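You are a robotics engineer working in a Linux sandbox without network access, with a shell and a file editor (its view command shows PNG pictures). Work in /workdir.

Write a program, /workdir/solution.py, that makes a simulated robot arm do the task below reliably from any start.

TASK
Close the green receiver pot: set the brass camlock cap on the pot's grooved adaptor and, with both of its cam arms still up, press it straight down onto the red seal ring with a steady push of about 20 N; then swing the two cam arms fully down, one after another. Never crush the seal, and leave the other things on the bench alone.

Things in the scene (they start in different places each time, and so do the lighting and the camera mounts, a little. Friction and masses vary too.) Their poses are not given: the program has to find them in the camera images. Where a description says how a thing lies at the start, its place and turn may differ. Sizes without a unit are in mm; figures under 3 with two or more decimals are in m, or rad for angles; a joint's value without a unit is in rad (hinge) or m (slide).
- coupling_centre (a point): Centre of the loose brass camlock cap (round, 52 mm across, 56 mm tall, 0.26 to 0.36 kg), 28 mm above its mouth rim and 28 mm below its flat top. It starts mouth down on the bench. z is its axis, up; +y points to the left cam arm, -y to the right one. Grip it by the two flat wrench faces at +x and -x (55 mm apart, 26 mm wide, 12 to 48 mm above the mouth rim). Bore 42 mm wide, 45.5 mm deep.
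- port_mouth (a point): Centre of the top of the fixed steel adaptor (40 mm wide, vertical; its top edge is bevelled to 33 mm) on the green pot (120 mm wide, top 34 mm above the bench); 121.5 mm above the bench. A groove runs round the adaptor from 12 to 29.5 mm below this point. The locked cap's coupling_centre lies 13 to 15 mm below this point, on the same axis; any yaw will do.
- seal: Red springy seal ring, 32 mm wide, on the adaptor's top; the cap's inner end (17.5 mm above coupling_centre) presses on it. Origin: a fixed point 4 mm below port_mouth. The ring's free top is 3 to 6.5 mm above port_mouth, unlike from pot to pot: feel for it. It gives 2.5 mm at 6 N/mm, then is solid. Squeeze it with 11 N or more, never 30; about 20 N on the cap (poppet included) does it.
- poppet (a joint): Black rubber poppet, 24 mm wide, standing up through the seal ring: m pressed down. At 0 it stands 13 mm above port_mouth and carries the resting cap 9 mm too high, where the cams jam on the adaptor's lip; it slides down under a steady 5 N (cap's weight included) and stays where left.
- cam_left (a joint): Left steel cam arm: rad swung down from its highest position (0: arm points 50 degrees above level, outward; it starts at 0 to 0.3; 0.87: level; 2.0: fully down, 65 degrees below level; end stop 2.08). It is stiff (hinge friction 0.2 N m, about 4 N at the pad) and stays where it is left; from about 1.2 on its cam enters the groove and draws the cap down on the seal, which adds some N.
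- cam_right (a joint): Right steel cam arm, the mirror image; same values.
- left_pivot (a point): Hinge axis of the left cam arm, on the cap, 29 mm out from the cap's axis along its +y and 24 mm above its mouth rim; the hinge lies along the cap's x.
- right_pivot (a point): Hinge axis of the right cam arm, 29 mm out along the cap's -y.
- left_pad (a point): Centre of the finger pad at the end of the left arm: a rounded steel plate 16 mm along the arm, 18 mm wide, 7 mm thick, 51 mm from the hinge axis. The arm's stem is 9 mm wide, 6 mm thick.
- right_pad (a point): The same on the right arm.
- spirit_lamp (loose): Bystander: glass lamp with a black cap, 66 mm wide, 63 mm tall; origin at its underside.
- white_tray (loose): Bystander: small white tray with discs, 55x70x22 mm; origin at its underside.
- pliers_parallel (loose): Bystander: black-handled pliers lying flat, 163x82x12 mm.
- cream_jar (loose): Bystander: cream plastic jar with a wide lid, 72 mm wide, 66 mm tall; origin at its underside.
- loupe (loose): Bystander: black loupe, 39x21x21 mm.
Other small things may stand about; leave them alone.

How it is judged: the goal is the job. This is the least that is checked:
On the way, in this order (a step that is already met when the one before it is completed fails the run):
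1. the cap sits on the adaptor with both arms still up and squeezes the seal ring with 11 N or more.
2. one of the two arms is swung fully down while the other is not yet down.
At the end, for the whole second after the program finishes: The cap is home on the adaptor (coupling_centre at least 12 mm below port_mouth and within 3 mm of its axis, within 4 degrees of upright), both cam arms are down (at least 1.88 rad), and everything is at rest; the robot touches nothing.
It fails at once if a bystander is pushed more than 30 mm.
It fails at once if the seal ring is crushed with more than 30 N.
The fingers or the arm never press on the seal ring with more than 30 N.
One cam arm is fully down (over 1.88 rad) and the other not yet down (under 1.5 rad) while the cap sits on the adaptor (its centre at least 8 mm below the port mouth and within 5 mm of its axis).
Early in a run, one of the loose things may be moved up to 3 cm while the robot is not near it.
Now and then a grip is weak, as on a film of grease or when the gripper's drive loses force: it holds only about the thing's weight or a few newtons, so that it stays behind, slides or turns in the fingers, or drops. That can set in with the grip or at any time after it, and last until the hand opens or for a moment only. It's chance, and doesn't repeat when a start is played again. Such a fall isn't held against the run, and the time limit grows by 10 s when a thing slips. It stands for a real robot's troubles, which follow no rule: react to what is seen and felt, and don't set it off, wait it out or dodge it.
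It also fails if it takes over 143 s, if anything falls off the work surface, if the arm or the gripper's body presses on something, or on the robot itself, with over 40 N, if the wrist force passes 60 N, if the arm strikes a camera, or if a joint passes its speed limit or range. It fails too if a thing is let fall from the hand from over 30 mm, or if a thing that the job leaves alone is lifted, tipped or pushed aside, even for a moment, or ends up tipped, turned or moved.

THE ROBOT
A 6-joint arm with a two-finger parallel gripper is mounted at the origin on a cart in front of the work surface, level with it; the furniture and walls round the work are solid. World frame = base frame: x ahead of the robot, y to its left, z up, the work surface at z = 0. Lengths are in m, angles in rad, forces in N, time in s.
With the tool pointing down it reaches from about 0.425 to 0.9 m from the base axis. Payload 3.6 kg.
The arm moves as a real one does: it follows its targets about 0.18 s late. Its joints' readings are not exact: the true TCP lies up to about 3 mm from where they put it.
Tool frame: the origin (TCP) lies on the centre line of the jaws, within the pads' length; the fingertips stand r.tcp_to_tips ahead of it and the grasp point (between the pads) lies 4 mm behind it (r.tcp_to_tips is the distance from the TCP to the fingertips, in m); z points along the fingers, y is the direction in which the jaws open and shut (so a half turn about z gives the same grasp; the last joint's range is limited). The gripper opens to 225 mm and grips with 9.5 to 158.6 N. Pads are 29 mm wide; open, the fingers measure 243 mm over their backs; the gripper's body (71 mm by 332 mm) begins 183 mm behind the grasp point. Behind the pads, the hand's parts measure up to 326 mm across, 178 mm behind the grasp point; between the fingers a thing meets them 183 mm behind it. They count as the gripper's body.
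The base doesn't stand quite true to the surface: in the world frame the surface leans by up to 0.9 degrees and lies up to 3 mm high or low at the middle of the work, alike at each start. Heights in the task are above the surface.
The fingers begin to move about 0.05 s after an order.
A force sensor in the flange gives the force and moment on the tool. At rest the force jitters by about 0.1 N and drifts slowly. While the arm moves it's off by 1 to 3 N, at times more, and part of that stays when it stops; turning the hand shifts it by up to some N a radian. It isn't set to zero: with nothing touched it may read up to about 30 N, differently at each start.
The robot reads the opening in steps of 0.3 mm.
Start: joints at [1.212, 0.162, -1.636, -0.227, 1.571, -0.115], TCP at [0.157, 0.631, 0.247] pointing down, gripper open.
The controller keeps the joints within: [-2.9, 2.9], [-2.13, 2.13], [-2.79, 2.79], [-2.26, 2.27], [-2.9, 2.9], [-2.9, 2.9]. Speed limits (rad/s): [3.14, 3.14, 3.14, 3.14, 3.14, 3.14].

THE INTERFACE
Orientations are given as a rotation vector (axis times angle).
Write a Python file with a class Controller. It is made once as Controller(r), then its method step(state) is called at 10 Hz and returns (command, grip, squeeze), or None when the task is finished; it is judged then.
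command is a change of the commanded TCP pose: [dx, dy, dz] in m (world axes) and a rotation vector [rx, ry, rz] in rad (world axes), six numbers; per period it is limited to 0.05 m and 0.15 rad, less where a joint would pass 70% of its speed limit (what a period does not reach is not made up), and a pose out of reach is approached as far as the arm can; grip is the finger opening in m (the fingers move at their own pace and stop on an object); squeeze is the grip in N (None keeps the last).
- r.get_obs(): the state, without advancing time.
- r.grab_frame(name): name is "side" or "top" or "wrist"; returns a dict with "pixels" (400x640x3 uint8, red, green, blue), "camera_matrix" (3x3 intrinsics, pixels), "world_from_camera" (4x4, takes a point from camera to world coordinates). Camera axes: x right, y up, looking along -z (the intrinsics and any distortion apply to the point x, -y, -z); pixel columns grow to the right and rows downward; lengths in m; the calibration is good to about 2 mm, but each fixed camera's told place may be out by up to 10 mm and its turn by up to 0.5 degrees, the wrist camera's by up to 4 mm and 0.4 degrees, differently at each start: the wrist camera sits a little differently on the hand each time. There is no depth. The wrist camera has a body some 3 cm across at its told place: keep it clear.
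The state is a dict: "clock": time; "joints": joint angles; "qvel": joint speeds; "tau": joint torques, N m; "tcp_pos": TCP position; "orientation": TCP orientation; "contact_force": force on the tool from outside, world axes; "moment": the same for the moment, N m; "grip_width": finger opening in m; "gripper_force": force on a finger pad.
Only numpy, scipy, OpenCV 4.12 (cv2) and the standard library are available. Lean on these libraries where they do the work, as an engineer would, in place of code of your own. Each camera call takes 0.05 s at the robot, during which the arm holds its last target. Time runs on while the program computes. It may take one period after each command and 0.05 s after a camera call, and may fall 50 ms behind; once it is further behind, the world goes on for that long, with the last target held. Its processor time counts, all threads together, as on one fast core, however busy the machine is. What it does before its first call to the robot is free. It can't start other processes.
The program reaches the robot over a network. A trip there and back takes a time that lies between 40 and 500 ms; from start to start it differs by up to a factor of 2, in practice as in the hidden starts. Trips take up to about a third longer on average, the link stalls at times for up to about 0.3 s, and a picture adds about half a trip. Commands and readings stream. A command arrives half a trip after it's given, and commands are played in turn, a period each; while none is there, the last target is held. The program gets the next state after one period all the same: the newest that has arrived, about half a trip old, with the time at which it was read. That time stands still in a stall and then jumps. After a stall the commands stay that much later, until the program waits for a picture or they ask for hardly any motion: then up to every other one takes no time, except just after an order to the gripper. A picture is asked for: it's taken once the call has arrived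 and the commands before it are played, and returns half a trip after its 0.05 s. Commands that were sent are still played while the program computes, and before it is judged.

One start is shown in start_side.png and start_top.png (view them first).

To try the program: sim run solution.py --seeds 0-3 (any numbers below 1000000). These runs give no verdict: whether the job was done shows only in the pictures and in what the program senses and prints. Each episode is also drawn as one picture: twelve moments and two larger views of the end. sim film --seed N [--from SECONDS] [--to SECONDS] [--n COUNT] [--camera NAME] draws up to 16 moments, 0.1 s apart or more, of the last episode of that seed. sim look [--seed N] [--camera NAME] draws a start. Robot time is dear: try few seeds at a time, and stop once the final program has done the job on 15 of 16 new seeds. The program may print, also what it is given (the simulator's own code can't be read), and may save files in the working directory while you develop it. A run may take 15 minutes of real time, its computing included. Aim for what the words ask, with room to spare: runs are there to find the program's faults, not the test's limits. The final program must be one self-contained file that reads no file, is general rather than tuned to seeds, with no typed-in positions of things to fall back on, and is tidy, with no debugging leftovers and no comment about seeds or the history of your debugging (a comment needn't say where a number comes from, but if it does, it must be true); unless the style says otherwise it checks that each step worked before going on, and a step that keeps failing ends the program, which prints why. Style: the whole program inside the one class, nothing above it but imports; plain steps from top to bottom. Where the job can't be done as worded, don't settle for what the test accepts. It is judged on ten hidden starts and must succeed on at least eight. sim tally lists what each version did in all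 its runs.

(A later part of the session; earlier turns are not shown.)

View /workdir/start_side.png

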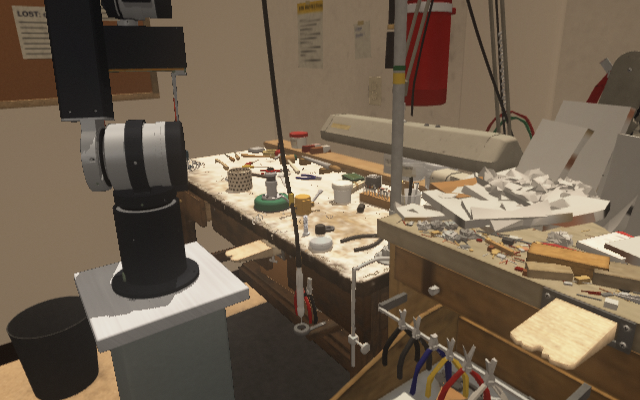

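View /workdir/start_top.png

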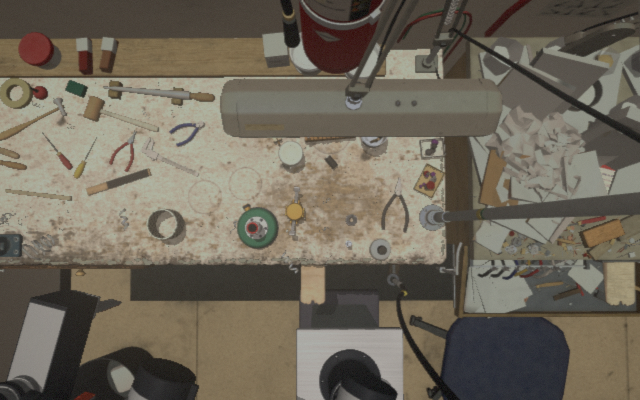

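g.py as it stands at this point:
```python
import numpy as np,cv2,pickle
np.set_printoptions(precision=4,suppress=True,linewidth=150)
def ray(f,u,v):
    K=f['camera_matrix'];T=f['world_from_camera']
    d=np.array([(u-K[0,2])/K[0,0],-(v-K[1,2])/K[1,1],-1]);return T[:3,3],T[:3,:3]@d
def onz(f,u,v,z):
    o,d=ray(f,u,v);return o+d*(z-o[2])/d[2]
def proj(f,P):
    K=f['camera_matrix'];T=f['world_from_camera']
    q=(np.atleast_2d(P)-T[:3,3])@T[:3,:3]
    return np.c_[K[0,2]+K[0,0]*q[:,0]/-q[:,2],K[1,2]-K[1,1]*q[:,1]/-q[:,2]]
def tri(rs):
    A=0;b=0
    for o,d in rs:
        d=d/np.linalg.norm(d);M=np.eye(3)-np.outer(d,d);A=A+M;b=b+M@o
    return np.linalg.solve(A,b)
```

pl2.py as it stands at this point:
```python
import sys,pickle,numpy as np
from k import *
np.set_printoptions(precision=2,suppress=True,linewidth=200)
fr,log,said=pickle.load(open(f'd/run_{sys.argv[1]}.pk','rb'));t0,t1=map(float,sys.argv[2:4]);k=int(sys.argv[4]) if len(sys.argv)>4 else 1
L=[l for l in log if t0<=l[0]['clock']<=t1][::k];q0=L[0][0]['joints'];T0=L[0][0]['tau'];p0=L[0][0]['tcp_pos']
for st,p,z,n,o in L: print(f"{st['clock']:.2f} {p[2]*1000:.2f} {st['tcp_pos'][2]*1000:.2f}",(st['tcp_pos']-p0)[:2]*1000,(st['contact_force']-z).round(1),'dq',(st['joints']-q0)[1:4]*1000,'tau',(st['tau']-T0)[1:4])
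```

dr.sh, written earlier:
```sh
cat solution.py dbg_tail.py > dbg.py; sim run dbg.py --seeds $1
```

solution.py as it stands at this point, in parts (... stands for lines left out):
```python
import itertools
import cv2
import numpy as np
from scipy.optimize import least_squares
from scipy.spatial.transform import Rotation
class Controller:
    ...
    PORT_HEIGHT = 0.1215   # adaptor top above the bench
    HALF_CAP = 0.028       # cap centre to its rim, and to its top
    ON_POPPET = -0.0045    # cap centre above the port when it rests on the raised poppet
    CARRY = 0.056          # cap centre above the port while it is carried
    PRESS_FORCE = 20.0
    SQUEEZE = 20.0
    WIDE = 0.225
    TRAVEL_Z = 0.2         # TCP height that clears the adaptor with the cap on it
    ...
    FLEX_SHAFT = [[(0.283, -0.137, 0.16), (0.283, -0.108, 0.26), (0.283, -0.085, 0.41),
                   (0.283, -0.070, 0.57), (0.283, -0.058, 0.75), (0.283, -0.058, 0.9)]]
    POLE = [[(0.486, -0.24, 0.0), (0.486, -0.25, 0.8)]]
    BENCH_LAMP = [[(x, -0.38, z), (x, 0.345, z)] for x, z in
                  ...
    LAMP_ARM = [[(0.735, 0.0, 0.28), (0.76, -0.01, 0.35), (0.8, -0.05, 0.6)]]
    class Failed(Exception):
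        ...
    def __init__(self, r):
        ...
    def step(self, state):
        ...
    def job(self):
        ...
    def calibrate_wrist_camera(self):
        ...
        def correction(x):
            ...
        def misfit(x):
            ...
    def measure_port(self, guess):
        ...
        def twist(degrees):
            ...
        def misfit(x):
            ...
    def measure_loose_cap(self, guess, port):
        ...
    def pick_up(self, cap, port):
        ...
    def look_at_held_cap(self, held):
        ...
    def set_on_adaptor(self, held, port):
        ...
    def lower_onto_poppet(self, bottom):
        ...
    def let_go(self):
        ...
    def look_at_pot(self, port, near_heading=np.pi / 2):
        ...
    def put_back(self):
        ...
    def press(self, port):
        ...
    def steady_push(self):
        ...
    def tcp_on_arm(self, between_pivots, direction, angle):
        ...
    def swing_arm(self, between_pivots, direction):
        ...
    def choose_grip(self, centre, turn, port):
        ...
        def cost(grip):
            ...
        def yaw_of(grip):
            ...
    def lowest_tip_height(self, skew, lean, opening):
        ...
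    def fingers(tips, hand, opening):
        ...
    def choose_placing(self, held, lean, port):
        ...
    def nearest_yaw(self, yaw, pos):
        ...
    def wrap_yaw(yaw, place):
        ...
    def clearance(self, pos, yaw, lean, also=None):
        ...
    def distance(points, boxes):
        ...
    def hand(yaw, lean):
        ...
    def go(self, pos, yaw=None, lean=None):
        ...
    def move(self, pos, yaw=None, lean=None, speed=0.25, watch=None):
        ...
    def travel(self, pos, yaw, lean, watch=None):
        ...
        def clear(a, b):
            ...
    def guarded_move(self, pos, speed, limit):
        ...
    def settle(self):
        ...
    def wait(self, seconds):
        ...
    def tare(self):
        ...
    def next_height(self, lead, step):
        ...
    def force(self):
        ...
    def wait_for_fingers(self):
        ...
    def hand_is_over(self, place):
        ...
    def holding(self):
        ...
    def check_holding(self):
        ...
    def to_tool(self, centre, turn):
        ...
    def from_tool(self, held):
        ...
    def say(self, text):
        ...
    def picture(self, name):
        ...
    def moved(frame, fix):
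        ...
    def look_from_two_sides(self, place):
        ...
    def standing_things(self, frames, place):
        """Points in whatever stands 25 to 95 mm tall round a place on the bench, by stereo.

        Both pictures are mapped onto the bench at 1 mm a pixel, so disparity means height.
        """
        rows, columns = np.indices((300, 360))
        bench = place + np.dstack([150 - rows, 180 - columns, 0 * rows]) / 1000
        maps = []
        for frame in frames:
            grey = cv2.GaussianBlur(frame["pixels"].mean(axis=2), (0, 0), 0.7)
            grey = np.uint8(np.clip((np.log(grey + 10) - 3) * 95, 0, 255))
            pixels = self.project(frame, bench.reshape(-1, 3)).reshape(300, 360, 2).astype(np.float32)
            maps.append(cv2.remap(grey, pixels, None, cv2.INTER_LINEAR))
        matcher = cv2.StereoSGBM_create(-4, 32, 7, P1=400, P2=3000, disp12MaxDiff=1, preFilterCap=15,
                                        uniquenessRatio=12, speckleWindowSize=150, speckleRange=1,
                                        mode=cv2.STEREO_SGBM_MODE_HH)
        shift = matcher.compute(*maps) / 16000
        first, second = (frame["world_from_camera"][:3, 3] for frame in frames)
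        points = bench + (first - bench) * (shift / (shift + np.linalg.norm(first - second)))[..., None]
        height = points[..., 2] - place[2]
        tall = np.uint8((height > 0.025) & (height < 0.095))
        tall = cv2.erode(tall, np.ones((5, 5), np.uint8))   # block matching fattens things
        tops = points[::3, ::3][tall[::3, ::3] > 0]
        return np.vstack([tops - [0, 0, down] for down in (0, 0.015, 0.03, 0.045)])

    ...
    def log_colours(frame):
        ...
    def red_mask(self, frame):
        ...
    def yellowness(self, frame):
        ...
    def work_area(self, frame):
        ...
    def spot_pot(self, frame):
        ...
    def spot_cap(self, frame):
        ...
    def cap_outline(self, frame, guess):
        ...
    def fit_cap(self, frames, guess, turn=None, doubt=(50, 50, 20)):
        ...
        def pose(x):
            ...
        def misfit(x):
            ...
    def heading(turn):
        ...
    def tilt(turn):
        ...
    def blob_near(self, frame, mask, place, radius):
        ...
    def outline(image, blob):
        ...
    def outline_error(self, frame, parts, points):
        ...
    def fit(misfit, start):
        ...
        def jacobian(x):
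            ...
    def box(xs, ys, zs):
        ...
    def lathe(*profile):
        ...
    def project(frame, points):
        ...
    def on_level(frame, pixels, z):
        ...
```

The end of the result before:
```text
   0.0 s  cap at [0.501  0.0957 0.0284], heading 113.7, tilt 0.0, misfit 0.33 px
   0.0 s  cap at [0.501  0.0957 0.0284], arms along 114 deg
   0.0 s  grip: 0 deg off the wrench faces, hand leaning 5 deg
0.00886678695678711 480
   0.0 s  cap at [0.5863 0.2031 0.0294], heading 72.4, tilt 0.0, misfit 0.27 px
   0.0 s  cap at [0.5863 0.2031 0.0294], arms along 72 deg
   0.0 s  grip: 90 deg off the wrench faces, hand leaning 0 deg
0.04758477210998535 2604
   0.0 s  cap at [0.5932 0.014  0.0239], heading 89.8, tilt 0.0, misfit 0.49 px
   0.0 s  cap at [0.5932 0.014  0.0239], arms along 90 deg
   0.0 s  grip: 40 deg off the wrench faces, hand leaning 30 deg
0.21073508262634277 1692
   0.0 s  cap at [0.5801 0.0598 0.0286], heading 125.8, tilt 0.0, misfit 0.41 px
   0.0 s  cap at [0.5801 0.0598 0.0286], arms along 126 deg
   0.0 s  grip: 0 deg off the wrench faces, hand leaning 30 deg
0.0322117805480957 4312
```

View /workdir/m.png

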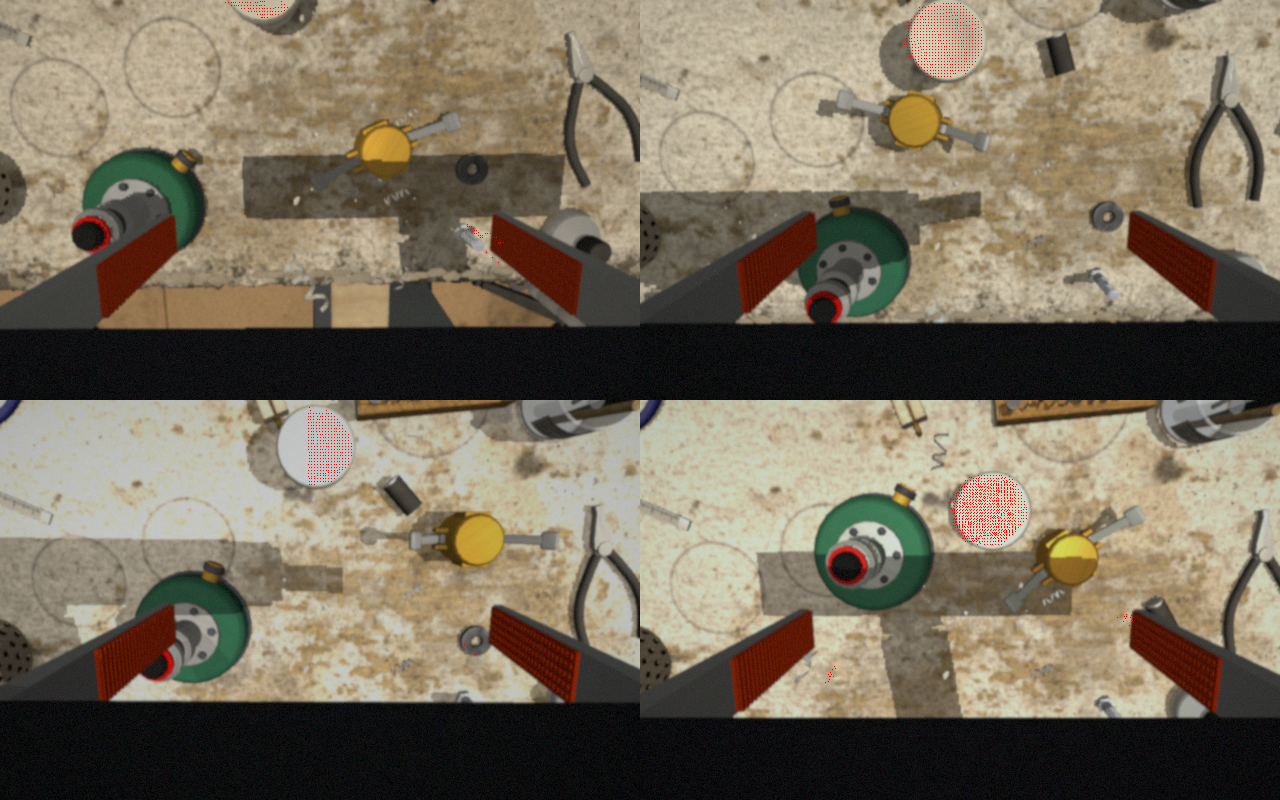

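```bash
cd /workdir; sed -i 's/np.ones((5, 5), np.uint8))   # block/np.ones((3, 3), np.uint8))   # block/' solution.py; for s in 16 18 46 54 23 35; do bash dr.sh $s > d/out_$s.txt & if (( $(jobs -r | wc -l) >= 1 )); then wait; fi; done; cat d/out_{16,18,46,54,23,35}.txt | grep -v 'drawn\|1 run\|printed'
```

```text
seed 16: ran (63.67 s, 0.14 s of it while the program computed)
  peaks (forces smoothed over 0.04 s; joint_speed as a share of its limit): {'wrist_N': 2.98, 'joint_speed': 0.17}
       0.0 s  camera correction [ 5.12  1.15 -2.35 -0.08  0.86 -1.95], misfit 0.45 px
       7.6 s  port at [0.4689 0.4302 0.1277], ring radius 15.3 mm, twist -1.34, misfit 0.12 px
      13.4 s  cap at [ 0.5499 -0.0166  0.0037], heading 161.5, tilt 0.0, misfit 2.05 px
      13.4 s  Setback: the cap was not recognised
      27.6 s  cap at [ 0.5508 -0.0163  0.0043], heading 163.1, tilt 0.0, misfit 2.11 px
      27.6 s  Setback: the cap was not recognised
      41.6 s  cap at [ 0.5506 -0.0128  0.0104], heading -17.1, tilt 0.0, misfit 2.45 px
      41.6 s  Setback: the cap was not recognised
      55.8 s  cap at [ 0.5499 -0.0168  0.0032], heading 159.6, tilt 0.0, misfit 1.99 px
      55.8 s  Setback: the cap was not recognised
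    Stopped: could not get the cap onto the adaptor
    dump 7.547
seed 18: ran (95.07 s, 0.18 s of it while the program computed)
  peaks (forces smoothed over 0.04 s; joint_speed as a share of its limit): {'wrist_N': 24.82, 'joint_speed': 0.23}
       0.0 s  camera correction [-1.47  4.25 -3.15  0.05  0.03  0.09], misfit 0.18 px
       7.9 s  port at [0.468  0.4595 0.1262], ring radius 15.2 mm, twist 0.77, misfit 0.18 px
      14.1 s  cap at [0.639  0.0715 0.0269], heading 66.3, tilt 0.0, misfit 0.42 px
      14.1 s  cap at [0.639  0.0715 0.0269], arms along 66 deg
      14.1 s  grip: -70 deg off the wrench faces, hand leaning 5 deg
      18.8 s  cap at [0.6396 0.0721 0.0269], heading 66.5, tilt 0.0, misfit 0.23 px
      23.9 s  closed to 51.0 mm with 20.0 N
      25.6 s  cap at [0.6394 0.0724 0.0458], heading 66.2, tilt 1.3, misfit 0.42 px
      25.6 s  cap at [0.6396 0.0724 0.0468], heading 66.2, tilt 1.5, misfit 0.39 px
      25.6 s  in hand: shifted [0.1 0.  0. ] mm
      31.4 s  cap at [0.4683 0.4599 0.1816], heading 90.6, tilt 1.5, misfit 0.46 px
      31.4 s  cap at [0.4684 0.46   0.1827], heading 90.5, tilt 1.6, misfit 0.44 px
      31.4 s  in hand: shifted [0.2 0.3 0. ] mm
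      40.8 s  lowered to 0.0 mm above the poppet, force [ 0.2  0.2 -0.3] N
      44.8 s  cap at [0.4668 0.46   0.1175], heading 90.2, tilt 1.0, misfit 0.38 px
      44.8 s  cap seen [-1.1  0.5 -8.7] mm from the port, tilted 1.0 deg
      56.0 s  push [-4.9 -2.8 10.3] at 147.50 148.53
      58.4 s  push [-5.2 -4.  14.9] at 146.01 147.71
      61.0 s  push [-4.8 -3.4 13.7] at 145.53 147.64
      63.5 s  push [-6.7 -5.4 21.5] at 144.93 147.57
      64.5 s  pressed with 21.2 N, cap top 13.3 mm above the port
      76.6 s  arm swung to 2.12 rad, pushing back with 5.4 N
      89.4 s  arm swung to 2.13 rad, pushing back with 10.9 N
      92.7 s  cap at [0.4678 0.4599 0.1105], heading 90.5, tilt 1.3, misfit 0.39 px
      92.7 s  cap seen [ -0.1   0.4 -15.7] mm from the port, tilted 1.3 deg
      92.7 s  cap locked
    dump -7.364
seed 46: ran (64.68 s, 0.07 s of it while the program computed)
  peaks (forces smoothed over 0.04 s; joint_speed as a share of its limit): {'wrist_N': 2.75, 'joint_speed': 0.15}
       0.0 s  camera correction [-0.37 -0.51 -2.33 -0.19 -0.01 -0.3 ], misfit 0.19 px
       8.5 s  port at [0.5178 0.2335 0.1225], ring radius 15.2 mm, twist 0.57, misfit 0.13 px
      14.7 s  cap at [0.4452 0.0185 0.0201], heading 57.1, tilt 0.0, misfit 1.22 px
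      14.7 s  Setback: the cap was not recognised
      28.7 s  cap at [0.4452 0.0184 0.0205], heading 56.0, tilt 0.0, misfit 1.12 px
      28.7 s  Setback: the cap was not recognised
      42.6 s  cap at [0.4453 0.0189 0.0212], heading 56.5, tilt 0.0, misfit 1.12 px
      42.6 s  Setback: the cap was not recognised
      56.5 s  cap at [0.4454 0.0189 0.0211], heading 55.8, tilt 0.0, misfit 1.02 px
      56.5 s  Setback: the cap was not recognised
    Stopped: could not get the cap onto the adaptor
    dump 5.980
seed 54: stopped at 143.01 s: out of time (143.01 s, 0.44 s of it while the program computed)
  peaks (forces smoothed over 0.04 s; joint_speed as a share of its limit): {'wrist_N': 31.4, 'joint_speed': 0.48}
       0.0 s  camera correction [ 0.99  1.23  1.1  -0.22 -0.07  0.01], misfit 0.20 px
       7.8 s  port at [0.5352 0.4063 0.1257], ring radius 15.2 mm, twist 0.66, misfit 0.12 px
      13.4 s  cap at [0.5868 0.0622 0.028 ], heading 115.6, tilt 0.0, misfit 0.36 px
      13.4 s  cap at [0.5868 0.0622 0.028 ], arms along 116 deg
      13.4 s  grip: 5 deg off the wrench faces, hand leaning 40 deg
      18.8 s  cap at [0.5878 0.0605 0.028 ], heading 115.6, tilt 0.0, misfit 0.38 px
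      23.8 s  closed to 56.0 mm with 20.0 N
      25.9 s  cap at [0.587  0.0616 0.0509], heading 116.0, tilt 8.0, misfit 0.66 px
      25.9 s  cap at [0.5877 0.0602 0.0477], heading 115.7, tilt 7.1, misfit 0.64 px
      25.9 s  in hand: shifted [ 0.1 -0.5  0. ] mm
      27.6 s  Setback: the cap has slipped in the fingers
      36.8 s  cap at [0.5859 0.0631 0.0278], heading 115.5, tilt 0.0, misfit 0.39 px
      36.8 s  cap at [0.5859 0.0631 0.0278], arms along 115 deg
      36.8 s  grip: 5 deg off the wrench faces, hand leaning 40 deg
      42.1 s  cap at [0.587  0.0614 0.0278], heading 115.5, tilt 0.0, misfit 0.38 px
      47.4 s  closed to 56.0 mm with 20.0 N
      49.5 s  cap at [0.5861 0.0625 0.0509], heading 115.4, tilt 8.3, misfit 0.64 px
      49.5 s  cap at [0.5869 0.0611 0.0475], heading 115.4, tilt 7.4, misfit 0.67 px
      49.5 s  in hand: shifted [ 0.  -0.4  0. ] mm
      51.1 s  Setback: the cap has slipped in the fingers
      60.3 s  cap at [0.5875 0.0644 0.028 ], heading 115.4, tilt 0.0, misfit 0.36 px
      60.3 s  cap at [0.5875 0.0644 0.028 ], arms along 115 deg
      60.3 s  grip: 5 deg off the wrench faces, hand leaning 40 deg
      65.7 s  cap at [0.5885 0.0627 0.028 ], heading 115.6, tilt 0.0, misfit 0.40 px
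      70.9 s  closed to 56.0 mm with 20.0 N
      72.9 s  cap at [0.5876 0.0636 0.0514], heading 115.1, tilt 8.6, misfit 0.61 px
      72.9 s  cap at [0.5884 0.0621 0.0476], heading 115.1, tilt 7.2, misfit 0.62 px
      72.9 s  in hand: shifted [ 0.2 -0.8  0. ] mm
      74.7 s  Setback: the cap has slipped in the fingers
      83.8 s  cap at [0.5891 0.0657 0.0278], heading 115.4, tilt 0.0, misfit 0.34 px
      83.8 s  cap at [0.5891 0.0657 0.0278], arms along 115 deg
      83.8 s  grip: 10 deg off the wrench faces, hand leaning 35 deg
      89.0 s  cap at [0.5899 0.0646 0.0278], heading 115.5, tilt 0.0, misfit 0.32 px
      94.1 s  closed to 57.3 mm with 20.0 N
      95.9 s  cap at [0.5896 0.065  0.0495], heading 115.7, tilt 4.4, misfit 0.54 px
      95.9 s  cap at [0.59   0.0644 0.0474], heading 115.7, tilt 3.9, misfit 0.56 px
      95.9 s  in hand: shifted [ 0.4 -0.6  0. ] mm
     101.7 s  cap at [0.5352 0.4078 0.1834], heading 89.9, tilt 4.3, misfit 0.57 px
     101.7 s  cap at [0.5352 0.4073 0.1823], heading 89.9, tilt 4.0, misfit 0.51 px
     101.7 s  in hand: shifted [-0.1  0.7  0. ] mm
     111.9 s  lowered to 0.0 mm above the poppet, force [ 2.8 -3.9  0.7] N
     117.5 s  cap at [0.5343 0.4074 0.1185], heading 90.4, tilt 0.2, misfit 0.33 px
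     117.5 s  cap seen [-0.9  1.1 -7.2] mm from the port, tilted 0.2 deg
     129.0 s  push [-1.4 -4.9 10. ] at 146.61 147.77
     131.5 s  push [-3.4 -6.6 15.1] at 144.99 146.79
     134.0 s  push [-3.4 -5.8 13.9] at 144.56 146.57
     136.8 s  push [ -9.6 -12.8  26.3] at 143.96 146.46
     137.8 s  pressed with 26.3 N, cap top 12.7 mm above the port
    dump -3.482
seed 23: ran (94.73 s, 0.05 s of it while the program computed)
  peaks (forces smoothed over 0.04 s; joint_speed as a share of its limit): {'wrist_N': 22.69, 'joint_speed': 0.44}
       0.0 s  camera correction [-0.9   2.47 -4.14  0.25  0.19  0.08], misfit 0.32 px
       7.8 s  port at [0.5972 0.3258 0.1236], ring radius 15.2 mm, twist 0.70, misfit 0.16 px
      12.4 s  cap at [0.5833 0.1425 0.0283], heading 161.1, tilt 0.0, misfit 0.24 px
      12.4 s  cap at [0.5833 0.1425 0.0283], arms along 161 deg
      12.4 s  grip: 0 deg off the wrench faces, hand leaning 0 deg
      16.1 s  cap at [0.5833 0.1426 0.0283], heading 161.1, tilt 0.0, misfit 0.30 px
      20.9 s  closed to 55.1 mm with 20.0 N
      22.7 s  cap at [0.5837 0.1426 0.0498], heading 161.1, tilt 2.5, misfit 0.37 px
      22.7 s  cap at [0.5833 0.1427 0.0482], heading 161.1, tilt 2.0, misfit 0.41 px
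      22.7 s  in hand: shifted [0.1 0.1 0. ] mm
      27.3 s  cap at [0.5971 0.3259 0.1821], heading 90.0, tilt 2.8, misfit 0.43 px
      27.3 s  cap at [0.597  0.3264 0.1802], heading 90.0, tilt 2.4, misfit 0.43 px
      27.3 s  in hand: shifted [-0.2  0.1  0. ] mm
      36.2 s  lowered to 0.0 mm above the poppet, force [ 0.4 -0.6 -0.3] N
      41.4 s  cap at [0.5967 0.3256 0.1185], heading 90.5, tilt 1.2, misfit 0.37 px
      41.4 s  cap seen [-0.5 -0.2 -5.1] mm from the port, tilted 1.2 deg
      51.4 s  push [-3.7 -0.8  9.4] at 145.62 146.85
      53.7 s  push [-4.1 -1.8 14.4] at 143.89 145.97
      56.2 s  push [-4.1 -1.9 15.9] at 143.29 145.68
      58.6 s  push [-4.2 -1.9 16.3] at 142.99 145.68
      61.2 s  push [-4.6 -2.1 17.1] at 142.81 145.65
      64.0 s  push [-5.  -2.5 18. ] at 142.63 145.63
      66.5 s  push [-5.7 -2.5 19.3] at 142.45 145.68
      67.6 s  pressed with 19.2 N, cap top 14.0 mm above the port
      77.8 s  arm swung to 2.13 rad, pushing back with 5.4 N
      89.0 s  arm swung to 2.12 rad, pushing back with 7.5 N
      92.5 s  cap at [0.5977 0.3264 0.1108], heading 91.1, tilt 1.1, misfit 0.33 px
      92.5 s  cap seen [  0.4   0.6 -12.9] mm from the port, tilted 1.1 deg
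      92.5 s  cap locked
    dump -17.977
seed 35: ran (88.71 s, 0.07 s of it while the program computed)
  peaks (forces smoothed over 0.04 s; joint_speed as a share of its limit): {'wrist_N': 33.03, 'joint_speed': 0.4}
       0.0 s  camera correction [-1.82  2.49  1.95  0.19 -0.11 -0.33], misfit 0.23 px
       7.2 s  port at [0.4499 0.4059 0.1239], ring radius 15.1 mm, twist 0.74, misfit 0.21 px
      12.4 s  cap at [0.4236 0.2039 0.03  ], heading 116.8, tilt 0.0, misfit 0.29 px
      12.4 s  cap at [0.4236 0.2039 0.03  ], arms along 117 deg
      12.4 s  grip: 0 deg off the wrench faces, hand leaning 0 deg
      17.0 s  cap at [0.4232 0.2034 0.03  ], heading 116.6, tilt 0.0, misfit 0.34 px
      21.9 s  closed to 55.1 mm with 20.0 N
      23.6 s  cap at [0.4235 0.2031 0.0514], heading 116.5, tilt 3.1, misfit 0.50 px
      23.6 s  cap at [0.4232 0.2035 0.0499], heading 116.5, tilt 2.5, misfit 0.49 px
      23.6 s  in hand: shifted [0.2 0.2 0. ] mm
      27.8 s  cap at [0.4498 0.4054 0.1812], heading 89.9, tilt 3.6, misfit 0.45 px
      27.8 s  cap at [0.4497 0.4057 0.1802], heading 90.0, tilt 3.0, misfit 0.46 px
      27.8 s  in hand: shifted [-0.1  0.1  0. ] mm
      36.9 s  lowered to 0.0 mm above the poppet, force [-2.4 -1.1  4.7] N
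      42.0 s  cap at [0.4492 0.4065 0.1155], heading 90.3, tilt 0.1, misfit 0.36 px
      42.0 s  cap seen [-0.7  0.6 -8.4] mm from the port, tilted 0.1 deg
      52.7 s  push [-5.8 -1.8 10.9] at 145.21 146.29
      55.2 s  push [-5.8 -4.4 15.1] at 143.84 145.50
      58.0 s  push [-6.7 -4.8 15.8] at 143.40 145.37
      60.6 s  push [-13.6 -10.3  27.4] at 143.13 145.28
      61.7 s  pressed with 27.4 N, cap top 13.4 mm above the port
      72.2 s  arm swung to 2.12 rad, pushing back with 5.7 N
      83.2 s  arm swung to 2.13 rad, pushing back with 6.1 N
      86.3 s  cap at [0.4494 0.4051 0.1081], heading 90.8, tilt 0.4, misfit 0.34 px
      86.3 s  cap seen [ -0.5  -0.8 -15.8] mm from the port, tilted 0.4 deg
      86.3 s  cap locked
    dump -7.897
```

```bash
cd /workdir; cat > v.py <<'E'
from g import *
import sys
from solution import Controller
class Rr: tcp_to_tips=.008
c=Controller(Rr());ims=[]
for a in sys.argv[1:]:
    tag,i,*g=a.split(':');f=pickle.load(open(f'd/run_{tag}.pk','rb'))[0][int(i)];im=f['pixels'][...,::-1].copy()
    if g:
        for q in c.cap_outline(f,np.array(eval(g[0]))): cv2.circle(im,q.round().astype(int),0,(255,0,0))
    elif int(i)==0: im[cv2.morphologyEx(c.red_mask(f),cv2.MORPH_GRADIENT,np.ones((2,2)))>0]=(255,0,0)
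    ims.append(im)
while len(ims)%3: ims.append(ims[0]*0)
cv2.imwrite('m.png',np.vstack([np.hstack(ims[i:i+3]) for i in range(0,len(ims),3)]))
E
python3 v.py 7.547:0 7.547:4:.56,0,.028 7.547:5:.56,0,.028 5.980:4:.445,.02,.028 5.980:5:.445,.02,.028 -17.977:0 -3.482:6:.588,.06,.028 -3.482:7:.588,.06,.048 -7.897:7:.423,.2,.05
```

View /workdir/m.png

```bash
cd /workdir; python3 pl2.py -7.897 52.6 61
```

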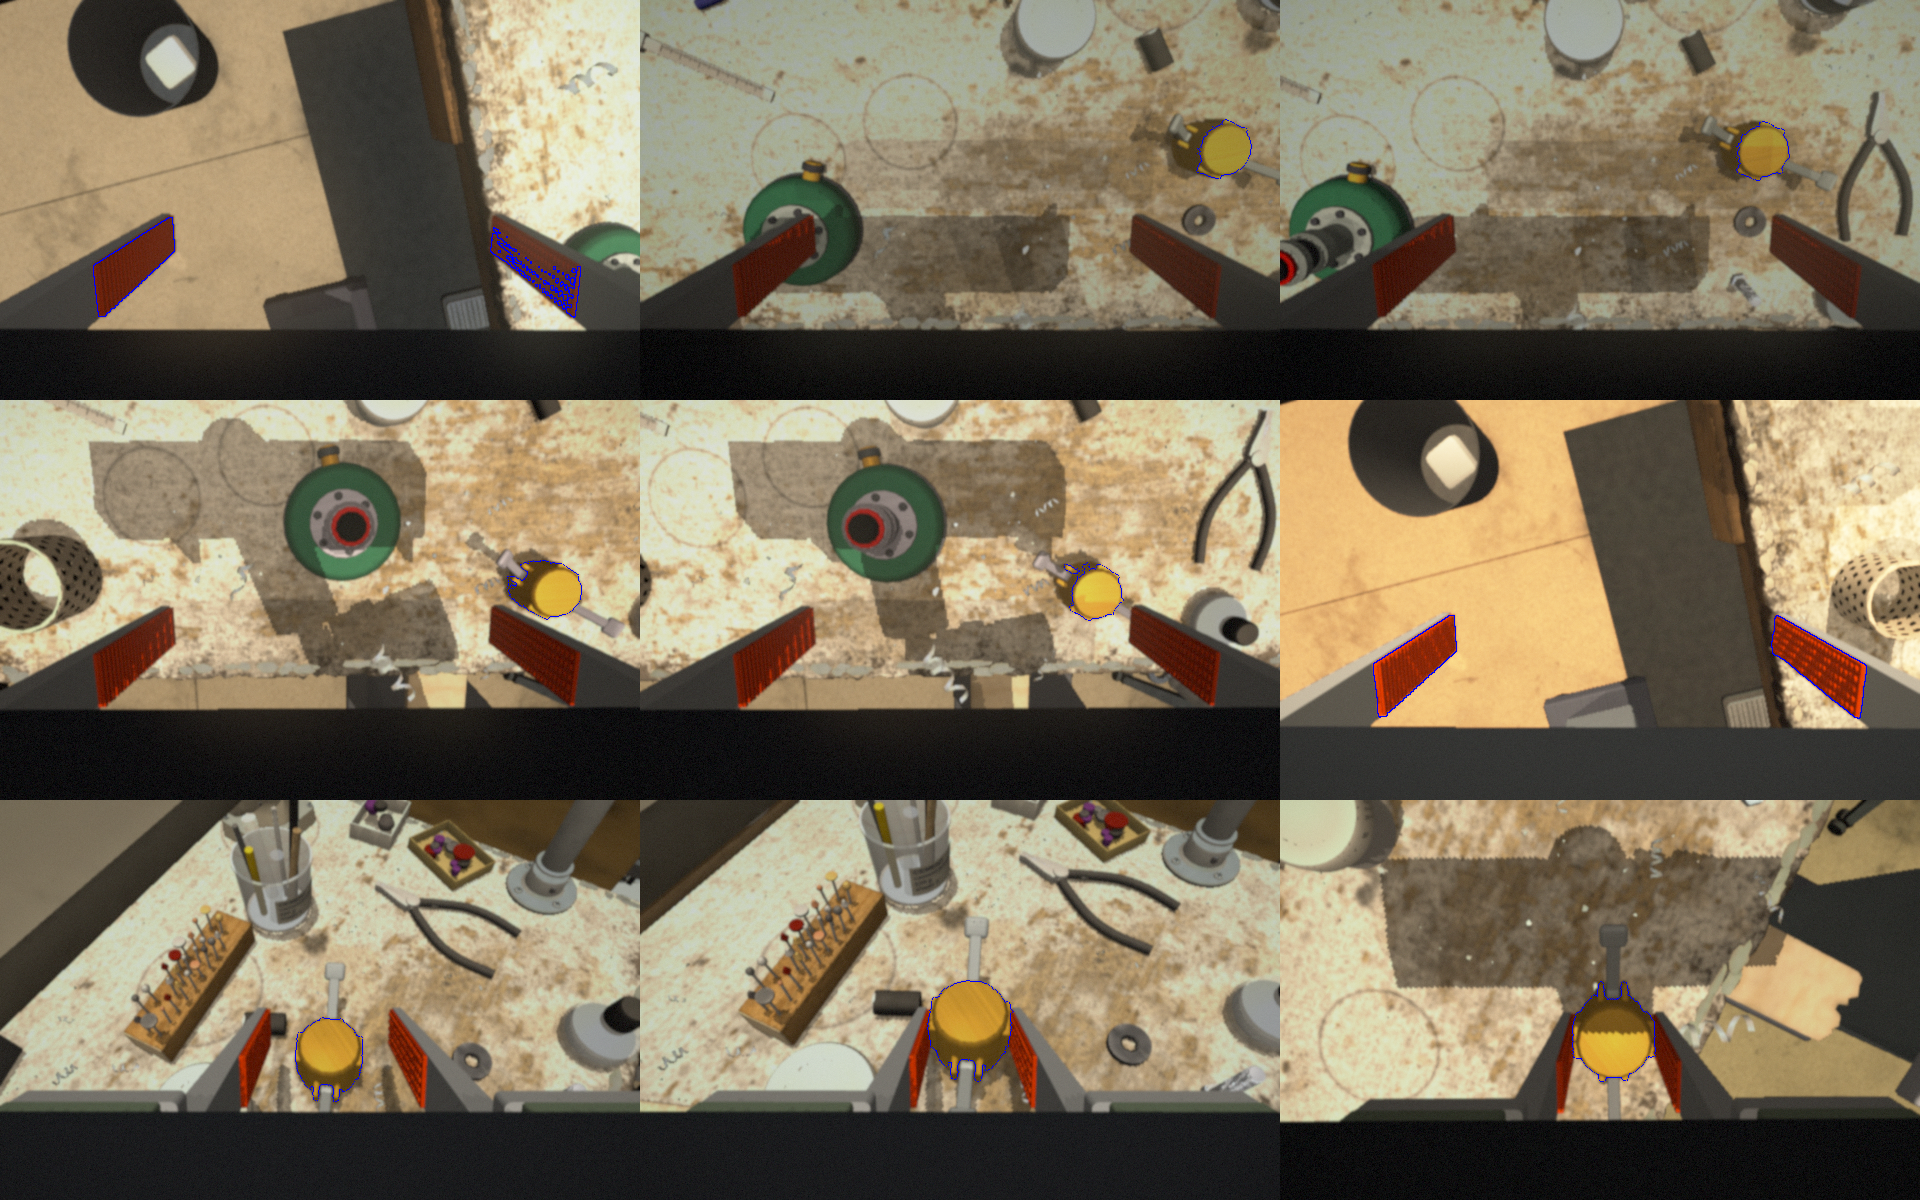

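```text
52.62 145.21 146.27 [0. 0.] [-6.  -1.6 11. ] dq [0. 0. 0.] tau [0. 0. 0.]
52.69 146.09 146.29 [ 0.02 -0.02] [-5.8 -1.8 10.9] dq [-0.04 -0.02 -0.01] tau [-0.  0.  0.]
52.86 148.03 146.24 [-0.02 -0.02] [-6.  -1.7 10.8] dq [-0.01 -0.06  0.  ] tau [ 0.   -0.01 -0.01]
52.96 149.96 146.28 [-0.01 -0.02] [-6.1 -1.8 11.1] dq [-0.07 -0.06 -0.01] tau [ 0. -0. -0.]
53.05 150.84 146.28 [-0.02 -0.02] [-6.1 -1.8 10.9] dq [-0.08 -0.06  0.02] tau [ 0.01 -0.01 -0.  ]
53.15 150.65 146.25 [-0.02 -0.03] [-6.  -1.8 10.9] dq [-0.02 -0.05  0.02] tau [ 0.01  0.   -0.  ]
53.25 150.12 146.29 [0. 0.] [-6.1 -1.8 10.8] dq [-0.02  0.01  0.02] tau [-0.56  0.29  0.17]
53.35 149.33 146.26 [-0.02 -0.02] [-6.  -1.6 10.8] dq [-0.04 -0.06  0.  ] tau [-6.34  3.79  2.53]
53.45 148.38 146.25 [-0.03 -0.01] [-6.  -1.9 10.9] dq [-0.01 -0.03  0.04] tau [-18.09  11.49   8.27]
53.55 147.34 146.28 [-0.01 -0.01] [-6.2 -1.7 10.8] dq [-0.05 -0.05 -0.01] tau [-24.65  16.57  12.67]
53.64 146.31 146.18 [-0.16 -0.11] [ 1.6  3.6 11.7] dq [-0.02  0.06  0.6 ] tau [-35.55  24.14  16.9 ]
53.74 145.36 146.08 [-0.42 -0.39] [ 4.7  3.9 11. ] dq [-0.05  0.79  2.7 ] tau [-43.35  25.19  17.64]
53.86 144.57 146.10 [-0.65 -0.54] [ 4.4  3.  10.9] dq [-0.05  1.83  4.93] tau [-43.85  25.36  17.34]
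53.96 144.04 146.08 [-0.7  -0.55] [ 4.6  3.  10.6] dq [-0.06  1.83  5.05] tau [-40.18  23.67  16.39]
54.04 143.84 146.06 [-0.7  -0.55] [ 4.8  3.3 10.7] dq [-0.05  1.81  5.03] tau [-35.33  20.46  14.07]
54.12 143.84 146.09 [-0.67 -0.55] [ 4.6  3.2 10.7] dq [-0.07  1.84  5.02] tau [-29.32  16.29  10.89]
54.20 143.84 146.10 [-0.65 -0.54] [ 4.5  3.2 10.8] dq [-0.06  1.87  5.02] tau [-23.28  12.03   7.53]
54.36 143.84 146.13 [-0.56 -0.5 ] [-0.7 -0.4  7.6] dq [-0.02  1.77  4.59] tau [-9.98  2.52  1.06]
54.46 143.84 146.47 [-0.1  -0.13] [-0.3 -0.2  5.9] dq [0.02 1.69 2.88] tau [-2.51 -1.08  0.39]
54.55 143.84 146.29 [-0.   -0.06] [-2.  -1.3  5.8] dq [0.01 0.27 0.5 ] tau [3.45 0.46 0.18]
54.63 143.84 145.99 [0.18 0.1 ] [-4.3 -3.  12.2] dq [ 0.6  -0.59 -1.62] tau [ 1.05 -1.17  0.57]
54.73 143.84 145.74 [0.31 0.2 ] [-4.8 -3.6 13.6] dq [ 1.01 -1.34 -3.29] tau [ 1.56 -1.51  0.77]
54.85 143.84 145.58 [0.38 0.24] [-5.2 -4.4 14.5] dq [ 1.28 -1.77 -4.25] tau [ 2.07 -1.58  0.69]
54.95 143.84 145.52 [0.43 0.22] [-5.5 -4.4 14.9] dq [ 1.37 -1.89 -4.51] tau [ 2.25 -1.61  0.64]
55.03 143.84 145.50 [0.42 0.22] [-5.5 -4.4 15. ] dq [ 1.38 -1.95 -4.58] tau [ 2.29 -1.62  0.63]
55.12 143.84 145.49 [0.37 0.25] [-5.9 -4.3 15.2] dq [ 1.37 -1.99 -4.6 ] tau [ 2.33 -1.62  0.61]
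55.21 144.53 145.50 [0.41 0.22] [-5.8 -4.4 15.1] dq [ 1.38 -1.99 -4.63] tau [ 2.33 -1.62  0.61]
55.33 146.15 145.54 [0.41 0.24] [-5.9 -4.5 15. ] dq [ 1.32 -1.98 -4.63] tau [ 2.34 -1.61  0.61]
55.43 148.09 145.47 [0.39 0.21] [-5.8 -4.5 15. ] dq [ 1.4  -2.   -4.59] tau [ 2.34 -1.62  0.62]
55.55 149.72 145.53 [0.41 0.26] [-6.  -4.4 15.1] dq [ 1.35 -1.96 -4.65] tau [ 2.33 -1.63  0.61]
55.62 150.40 145.49 [0.39 0.23] [-5.8 -4.4 14.9] dq [ 1.35 -2.03 -4.64] tau [ 2.33 -1.63  0.62]
55.71 150.21 145.52 [0.42 0.24] [-5.7 -4.6 14.9] dq [ 1.37 -1.96 -4.63] tau [ 2.33 -1.62  0.61]
55.80 149.67 145.50 [0.42 0.23] [-5.9 -4.2 14.9] dq [ 1.38 -1.98 -4.63] tau [-0.15 -0.21  1.54]
55.90 148.89 145.50 [0.39 0.25] [-5.6 -4.3 15. ] dq [ 1.38 -1.99 -4.64] tau [-8.55  5.    5.2 ]
56.04 147.94 145.50 [0.4  0.24] [-5.6 -4.3 15.2] dq [ 1.38 -1.98 -4.63] tau [-28.24  18.2   15.11]
56.12 146.90 145.38 [0.22 0.09] [ 4.8  3.7 14.6] dq [ 1.39 -1.77 -3.7 ] tau [-39.65  23.97  19.11]
56.20 145.87 145.39 [-0.08 -0.16] [ 4.9  3.4 13.7] dq [ 1.36 -0.44 -0.69] tau [-46.61  23.7   18.3 ]
56.35 144.91 145.45 [-0.45 -0.39] [ 4.6  2.4 12.8] dq [1.36 1.41 3.17] tau [-49.84  24.05  17.86]
56.45 144.13 145.43 [-0.47 -0.43] [ 4.6  2.5 13.1] dq [1.37 1.47 3.37] tau [-46.58  22.82  17.17]
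56.47 143.60 145.42 [-0.5  -0.41] [ 4.6  2.6 13. ] dq [1.37 1.46 3.37] tau [-45.76  22.3   16.82]
56.52 143.40 145.44 [-0.52 -0.39] [ 4.5  2.5 13.3] dq [1.34 1.47 3.38] tau [-42.5   20.16  15.31]
56.62 143.40 145.40 [-0.53 -0.41] [ 4.7  2.6 13.1] dq [1.38 1.45 3.39] tau [-35.69  15.46  11.71]
56.76 143.40 145.44 [-0.49 -0.41] [ 4.6  2.3 13.2] dq [1.35 1.48 3.38] tau [-26.49   8.92   6.45]
56.92 143.40 145.51 [-0.35 -0.3 ] [-2.1 -2.3 10.4] dq [1.4  1.4  2.79] tau [-15.57   0.82   1.06]
57.02 143.40 145.82 [ 0.09 -0.02] [-1.9 -2.3  8.1] dq [1.43 1.38 1.36] tau [-9.04 -3.74  0.66]
57.12 143.40 145.71 [0.23 0.1 ] [-2.6 -2.   9.3] dq [ 1.38 -0.04 -1.17] tau [-2.45 -0.99  0.82]
57.26 143.40 145.54 [0.4  0.22] [-2.9 -2.3 10.3] dq [ 1.41 -1.62 -4.07] tau [ 3.6  -1.25  0.96]
57.35 143.40 145.39 [0.4  0.22] [-4.2 -3.2 12.2] dq [ 1.44 -2.34 -5.14] tau [ 5.39 -1.25  0.78]
57.45 143.40 145.39 [0.43 0.25] [-5.7 -4.2 14.6] dq [ 1.4  -2.64 -5.68] tau [ 5.91 -1.47  0.6 ]
57.50 143.40 145.40 [0.42 0.26] [-6.3 -4.5 15.2] dq [ 1.36 -2.7  -5.76] tau [ 5.99 -1.52  0.54]
57.65 143.40 145.40 [0.41 0.29] [-6.4 -4.7 15.6] dq [ 1.34 -2.77 -5.88] tau [ 6.07 -1.56  0.5 ]
57.75 143.40 145.38 [0.46 0.26] [-6.4 -4.7 15.9] dq [ 1.4  -2.77 -5.94] tau [ 6.09 -1.58  0.49]
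57.86 143.40 145.38 [0.44 0.25] [-6.5 -4.6 15.9] dq [ 1.39 -2.76 -5.87] tau [ 6.09 -1.57  0.48]
57.96 144.10 145.37 [0.44 0.24] [-6.7 -4.8 15.8] dq [ 1.38 -2.82 -5.95] tau [ 6.1  -1.58  0.48]
57.98 145.77 145.40 [0.47 0.26] [-6.5 -4.8 16.1] dq [ 1.39 -2.76 -5.96] tau [ 6.09 -1.58  0.48]
58.08 147.76 145.42 [0.45 0.29] [-6.7 -4.8 15.8] dq [ 1.37 -2.73 -5.93] tau [ 6.09 -1.58  0.48]
58.22 149.43 145.38 [0.43 0.26] [-6.6 -4.7 15.9] dq [ 1.39 -2.78 -5.92] tau [ 6.09 -1.58  0.47]
58.36 150.13 145.39 [0.44 0.26] [-6.7 -4.8 15.9] dq [ 1.37 -2.78 -5.92] tau [ 6.08 -1.59  0.48]
58.46 149.94 145.38 [0.42 0.26] [-6.6 -4.5 15.9] dq [ 1.34 -2.82 -5.9 ] tau [ 5.83 -1.44  0.56]
58.48 149.41 145.39 [0.44 0.25] [-6.6 -4.7 15.9] dq [ 1.35 -2.81 -5.94] tau [ 5.18 -1.09  0.79]
58.58 148.62 145.42 [0.46 0.26] [-6.6 -4.7 15.7] dq [ 1.33 -2.78 -5.93] tau [-0.6   2.37  3.17]
58.75 147.67 145.42 [0.44 0.29] [-6.7 -4.8 15.9] dq [ 1.35 -2.77 -5.94] tau [-22.88  17.    14.23]
58.85 146.63 145.33 [0.31 0.12] [ 3.9  3.  15.1] dq [ 1.4  -2.37 -4.81] tau [-37.12  23.23  18.95]
58.95 145.60 145.33 [-0.12 -0.17] [ 4.1  2.9 13.6] dq [ 1.42 -0.49 -0.7 ] tau [-45.98  23.73  18.15]
59.06 144.65 145.36 [-0.42 -0.36] [ 4.3  2.9 13. ] dq [1.37 0.8  2.15] tau [-47.88  24.04  17.86]
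59.14 143.86 145.37 [-0.45 -0.39] [ 4.5  2.9 13. ] dq [1.37 0.99 2.55] tau [-45.79  23.66  17.71]
59.24 143.33 145.44 [-0.43 -0.35] [ 4.2  2.9 13.1] dq [1.3  1.03 2.5 ] tau [-40.8   20.51  15.57]
59.36 143.13 145.35 [-0.47 -0.37] [ 4.2  2.9 13.1] dq [1.39 0.97 2.51] tau [-32.66  14.95  11.33]
59.46 143.13 145.36 [-0.47 -0.39] [ 4.5  3.  13. ] dq [1.36 0.97 2.54] tau [-24.48   9.22   6.78]
59.53 143.13 145.39 [-0.4  -0.36] [ 2.3  1.5 11.7] dq [1.38 0.96 2.36] tau [-18.12   4.67   4.16]
59.63 143.13 145.49 [-0.23 -0.23] [-3.2 -2.3  9.9] dq [1.44 0.9  1.65] tau [-9.83 -1.25  0.39]
59.69 143.13 145.78 [0.13 0.04] [-0.9 -0.9  9.8] dq [1.37 0.78 0.34] tau [-5.41 -2.59  1.01]
59.79 143.13 145.57 [0.23 0.15] [-3.  -2.2  9.6] dq [ 1.41 -0.82 -2.42] tau [ 1.12 -0.94  0.75]
59.88 143.13 145.53 [0.42 0.24] [-3.7 -2.4 10.4] dq [ 1.37 -1.9  -4.53] tau [ 5.32 -1.17  0.85]
60.02 143.13 145.30 [0.48 0.28] [-10.9  -8.5  23.6] dq [ 1.64 -2.63 -5.91] tau [ 5.81 -2.55  0.2 ]
60.03 143.13 145.29 [0.47 0.28] [-11.1  -8.6  23.9] dq [ 1.65 -2.66 -5.94] tau [ 5.86 -2.57  0.19]
60.24 143.13 145.27 [0.5 0.3] [-13.2 -10.1  26.9] dq [ 1.65 -2.86 -6.33] tau [ 6.23 -2.8  -0.07]
60.31 143.13 145.28 [0.49 0.3 ] [-13.4 -10.   27.2] dq [ 1.63 -2.88 -6.35] tau [ 6.25 -2.8  -0.09]
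60.41 143.13 145.29 [0.51 0.31] [-13.4 -10.2  27.4] dq [ 1.64 -2.85 -6.35] tau [ 6.26 -2.82 -0.1 ]
60.55 143.13 145.27 [0.51 0.28] [-13.4 -10.3  27.5] dq [ 1.65 -2.86 -6.33] tau [ 6.25 -2.82 -0.1 ]
60.64 143.13 145.28 [0.5  0.29] [-13.6 -10.3  27.4] dq [ 1.63 -2.89 -6.36] tau [ 6.26 -2.82 -0.11]
60.73 143.13 145.29 [0.51 0.32] [-13.6 -10.1  27.4] dq [ 1.66 -2.86 -6.39] tau [ 6.27 -2.82 -0.12]
60.81 143.13 145.28 [0.51 0.29] [-13.5 -10.3  27.3] dq [ 1.64 -2.86 -6.33] tau [ 6.27 -2.83 -0.11]
60.87 143.13 145.30 [0.5 0.3] [-13.6 -10.4  27.4] dq [ 1.6  -2.89 -6.35] tau [ 6.28 -2.82 -0.11]
60.97 143.13 145.28 [0.52 0.29] [-13.5 -10.4  27.5] dq [ 1.65 -2.88 -6.37] tau [ 6.26 -2.82 -0.12]
```

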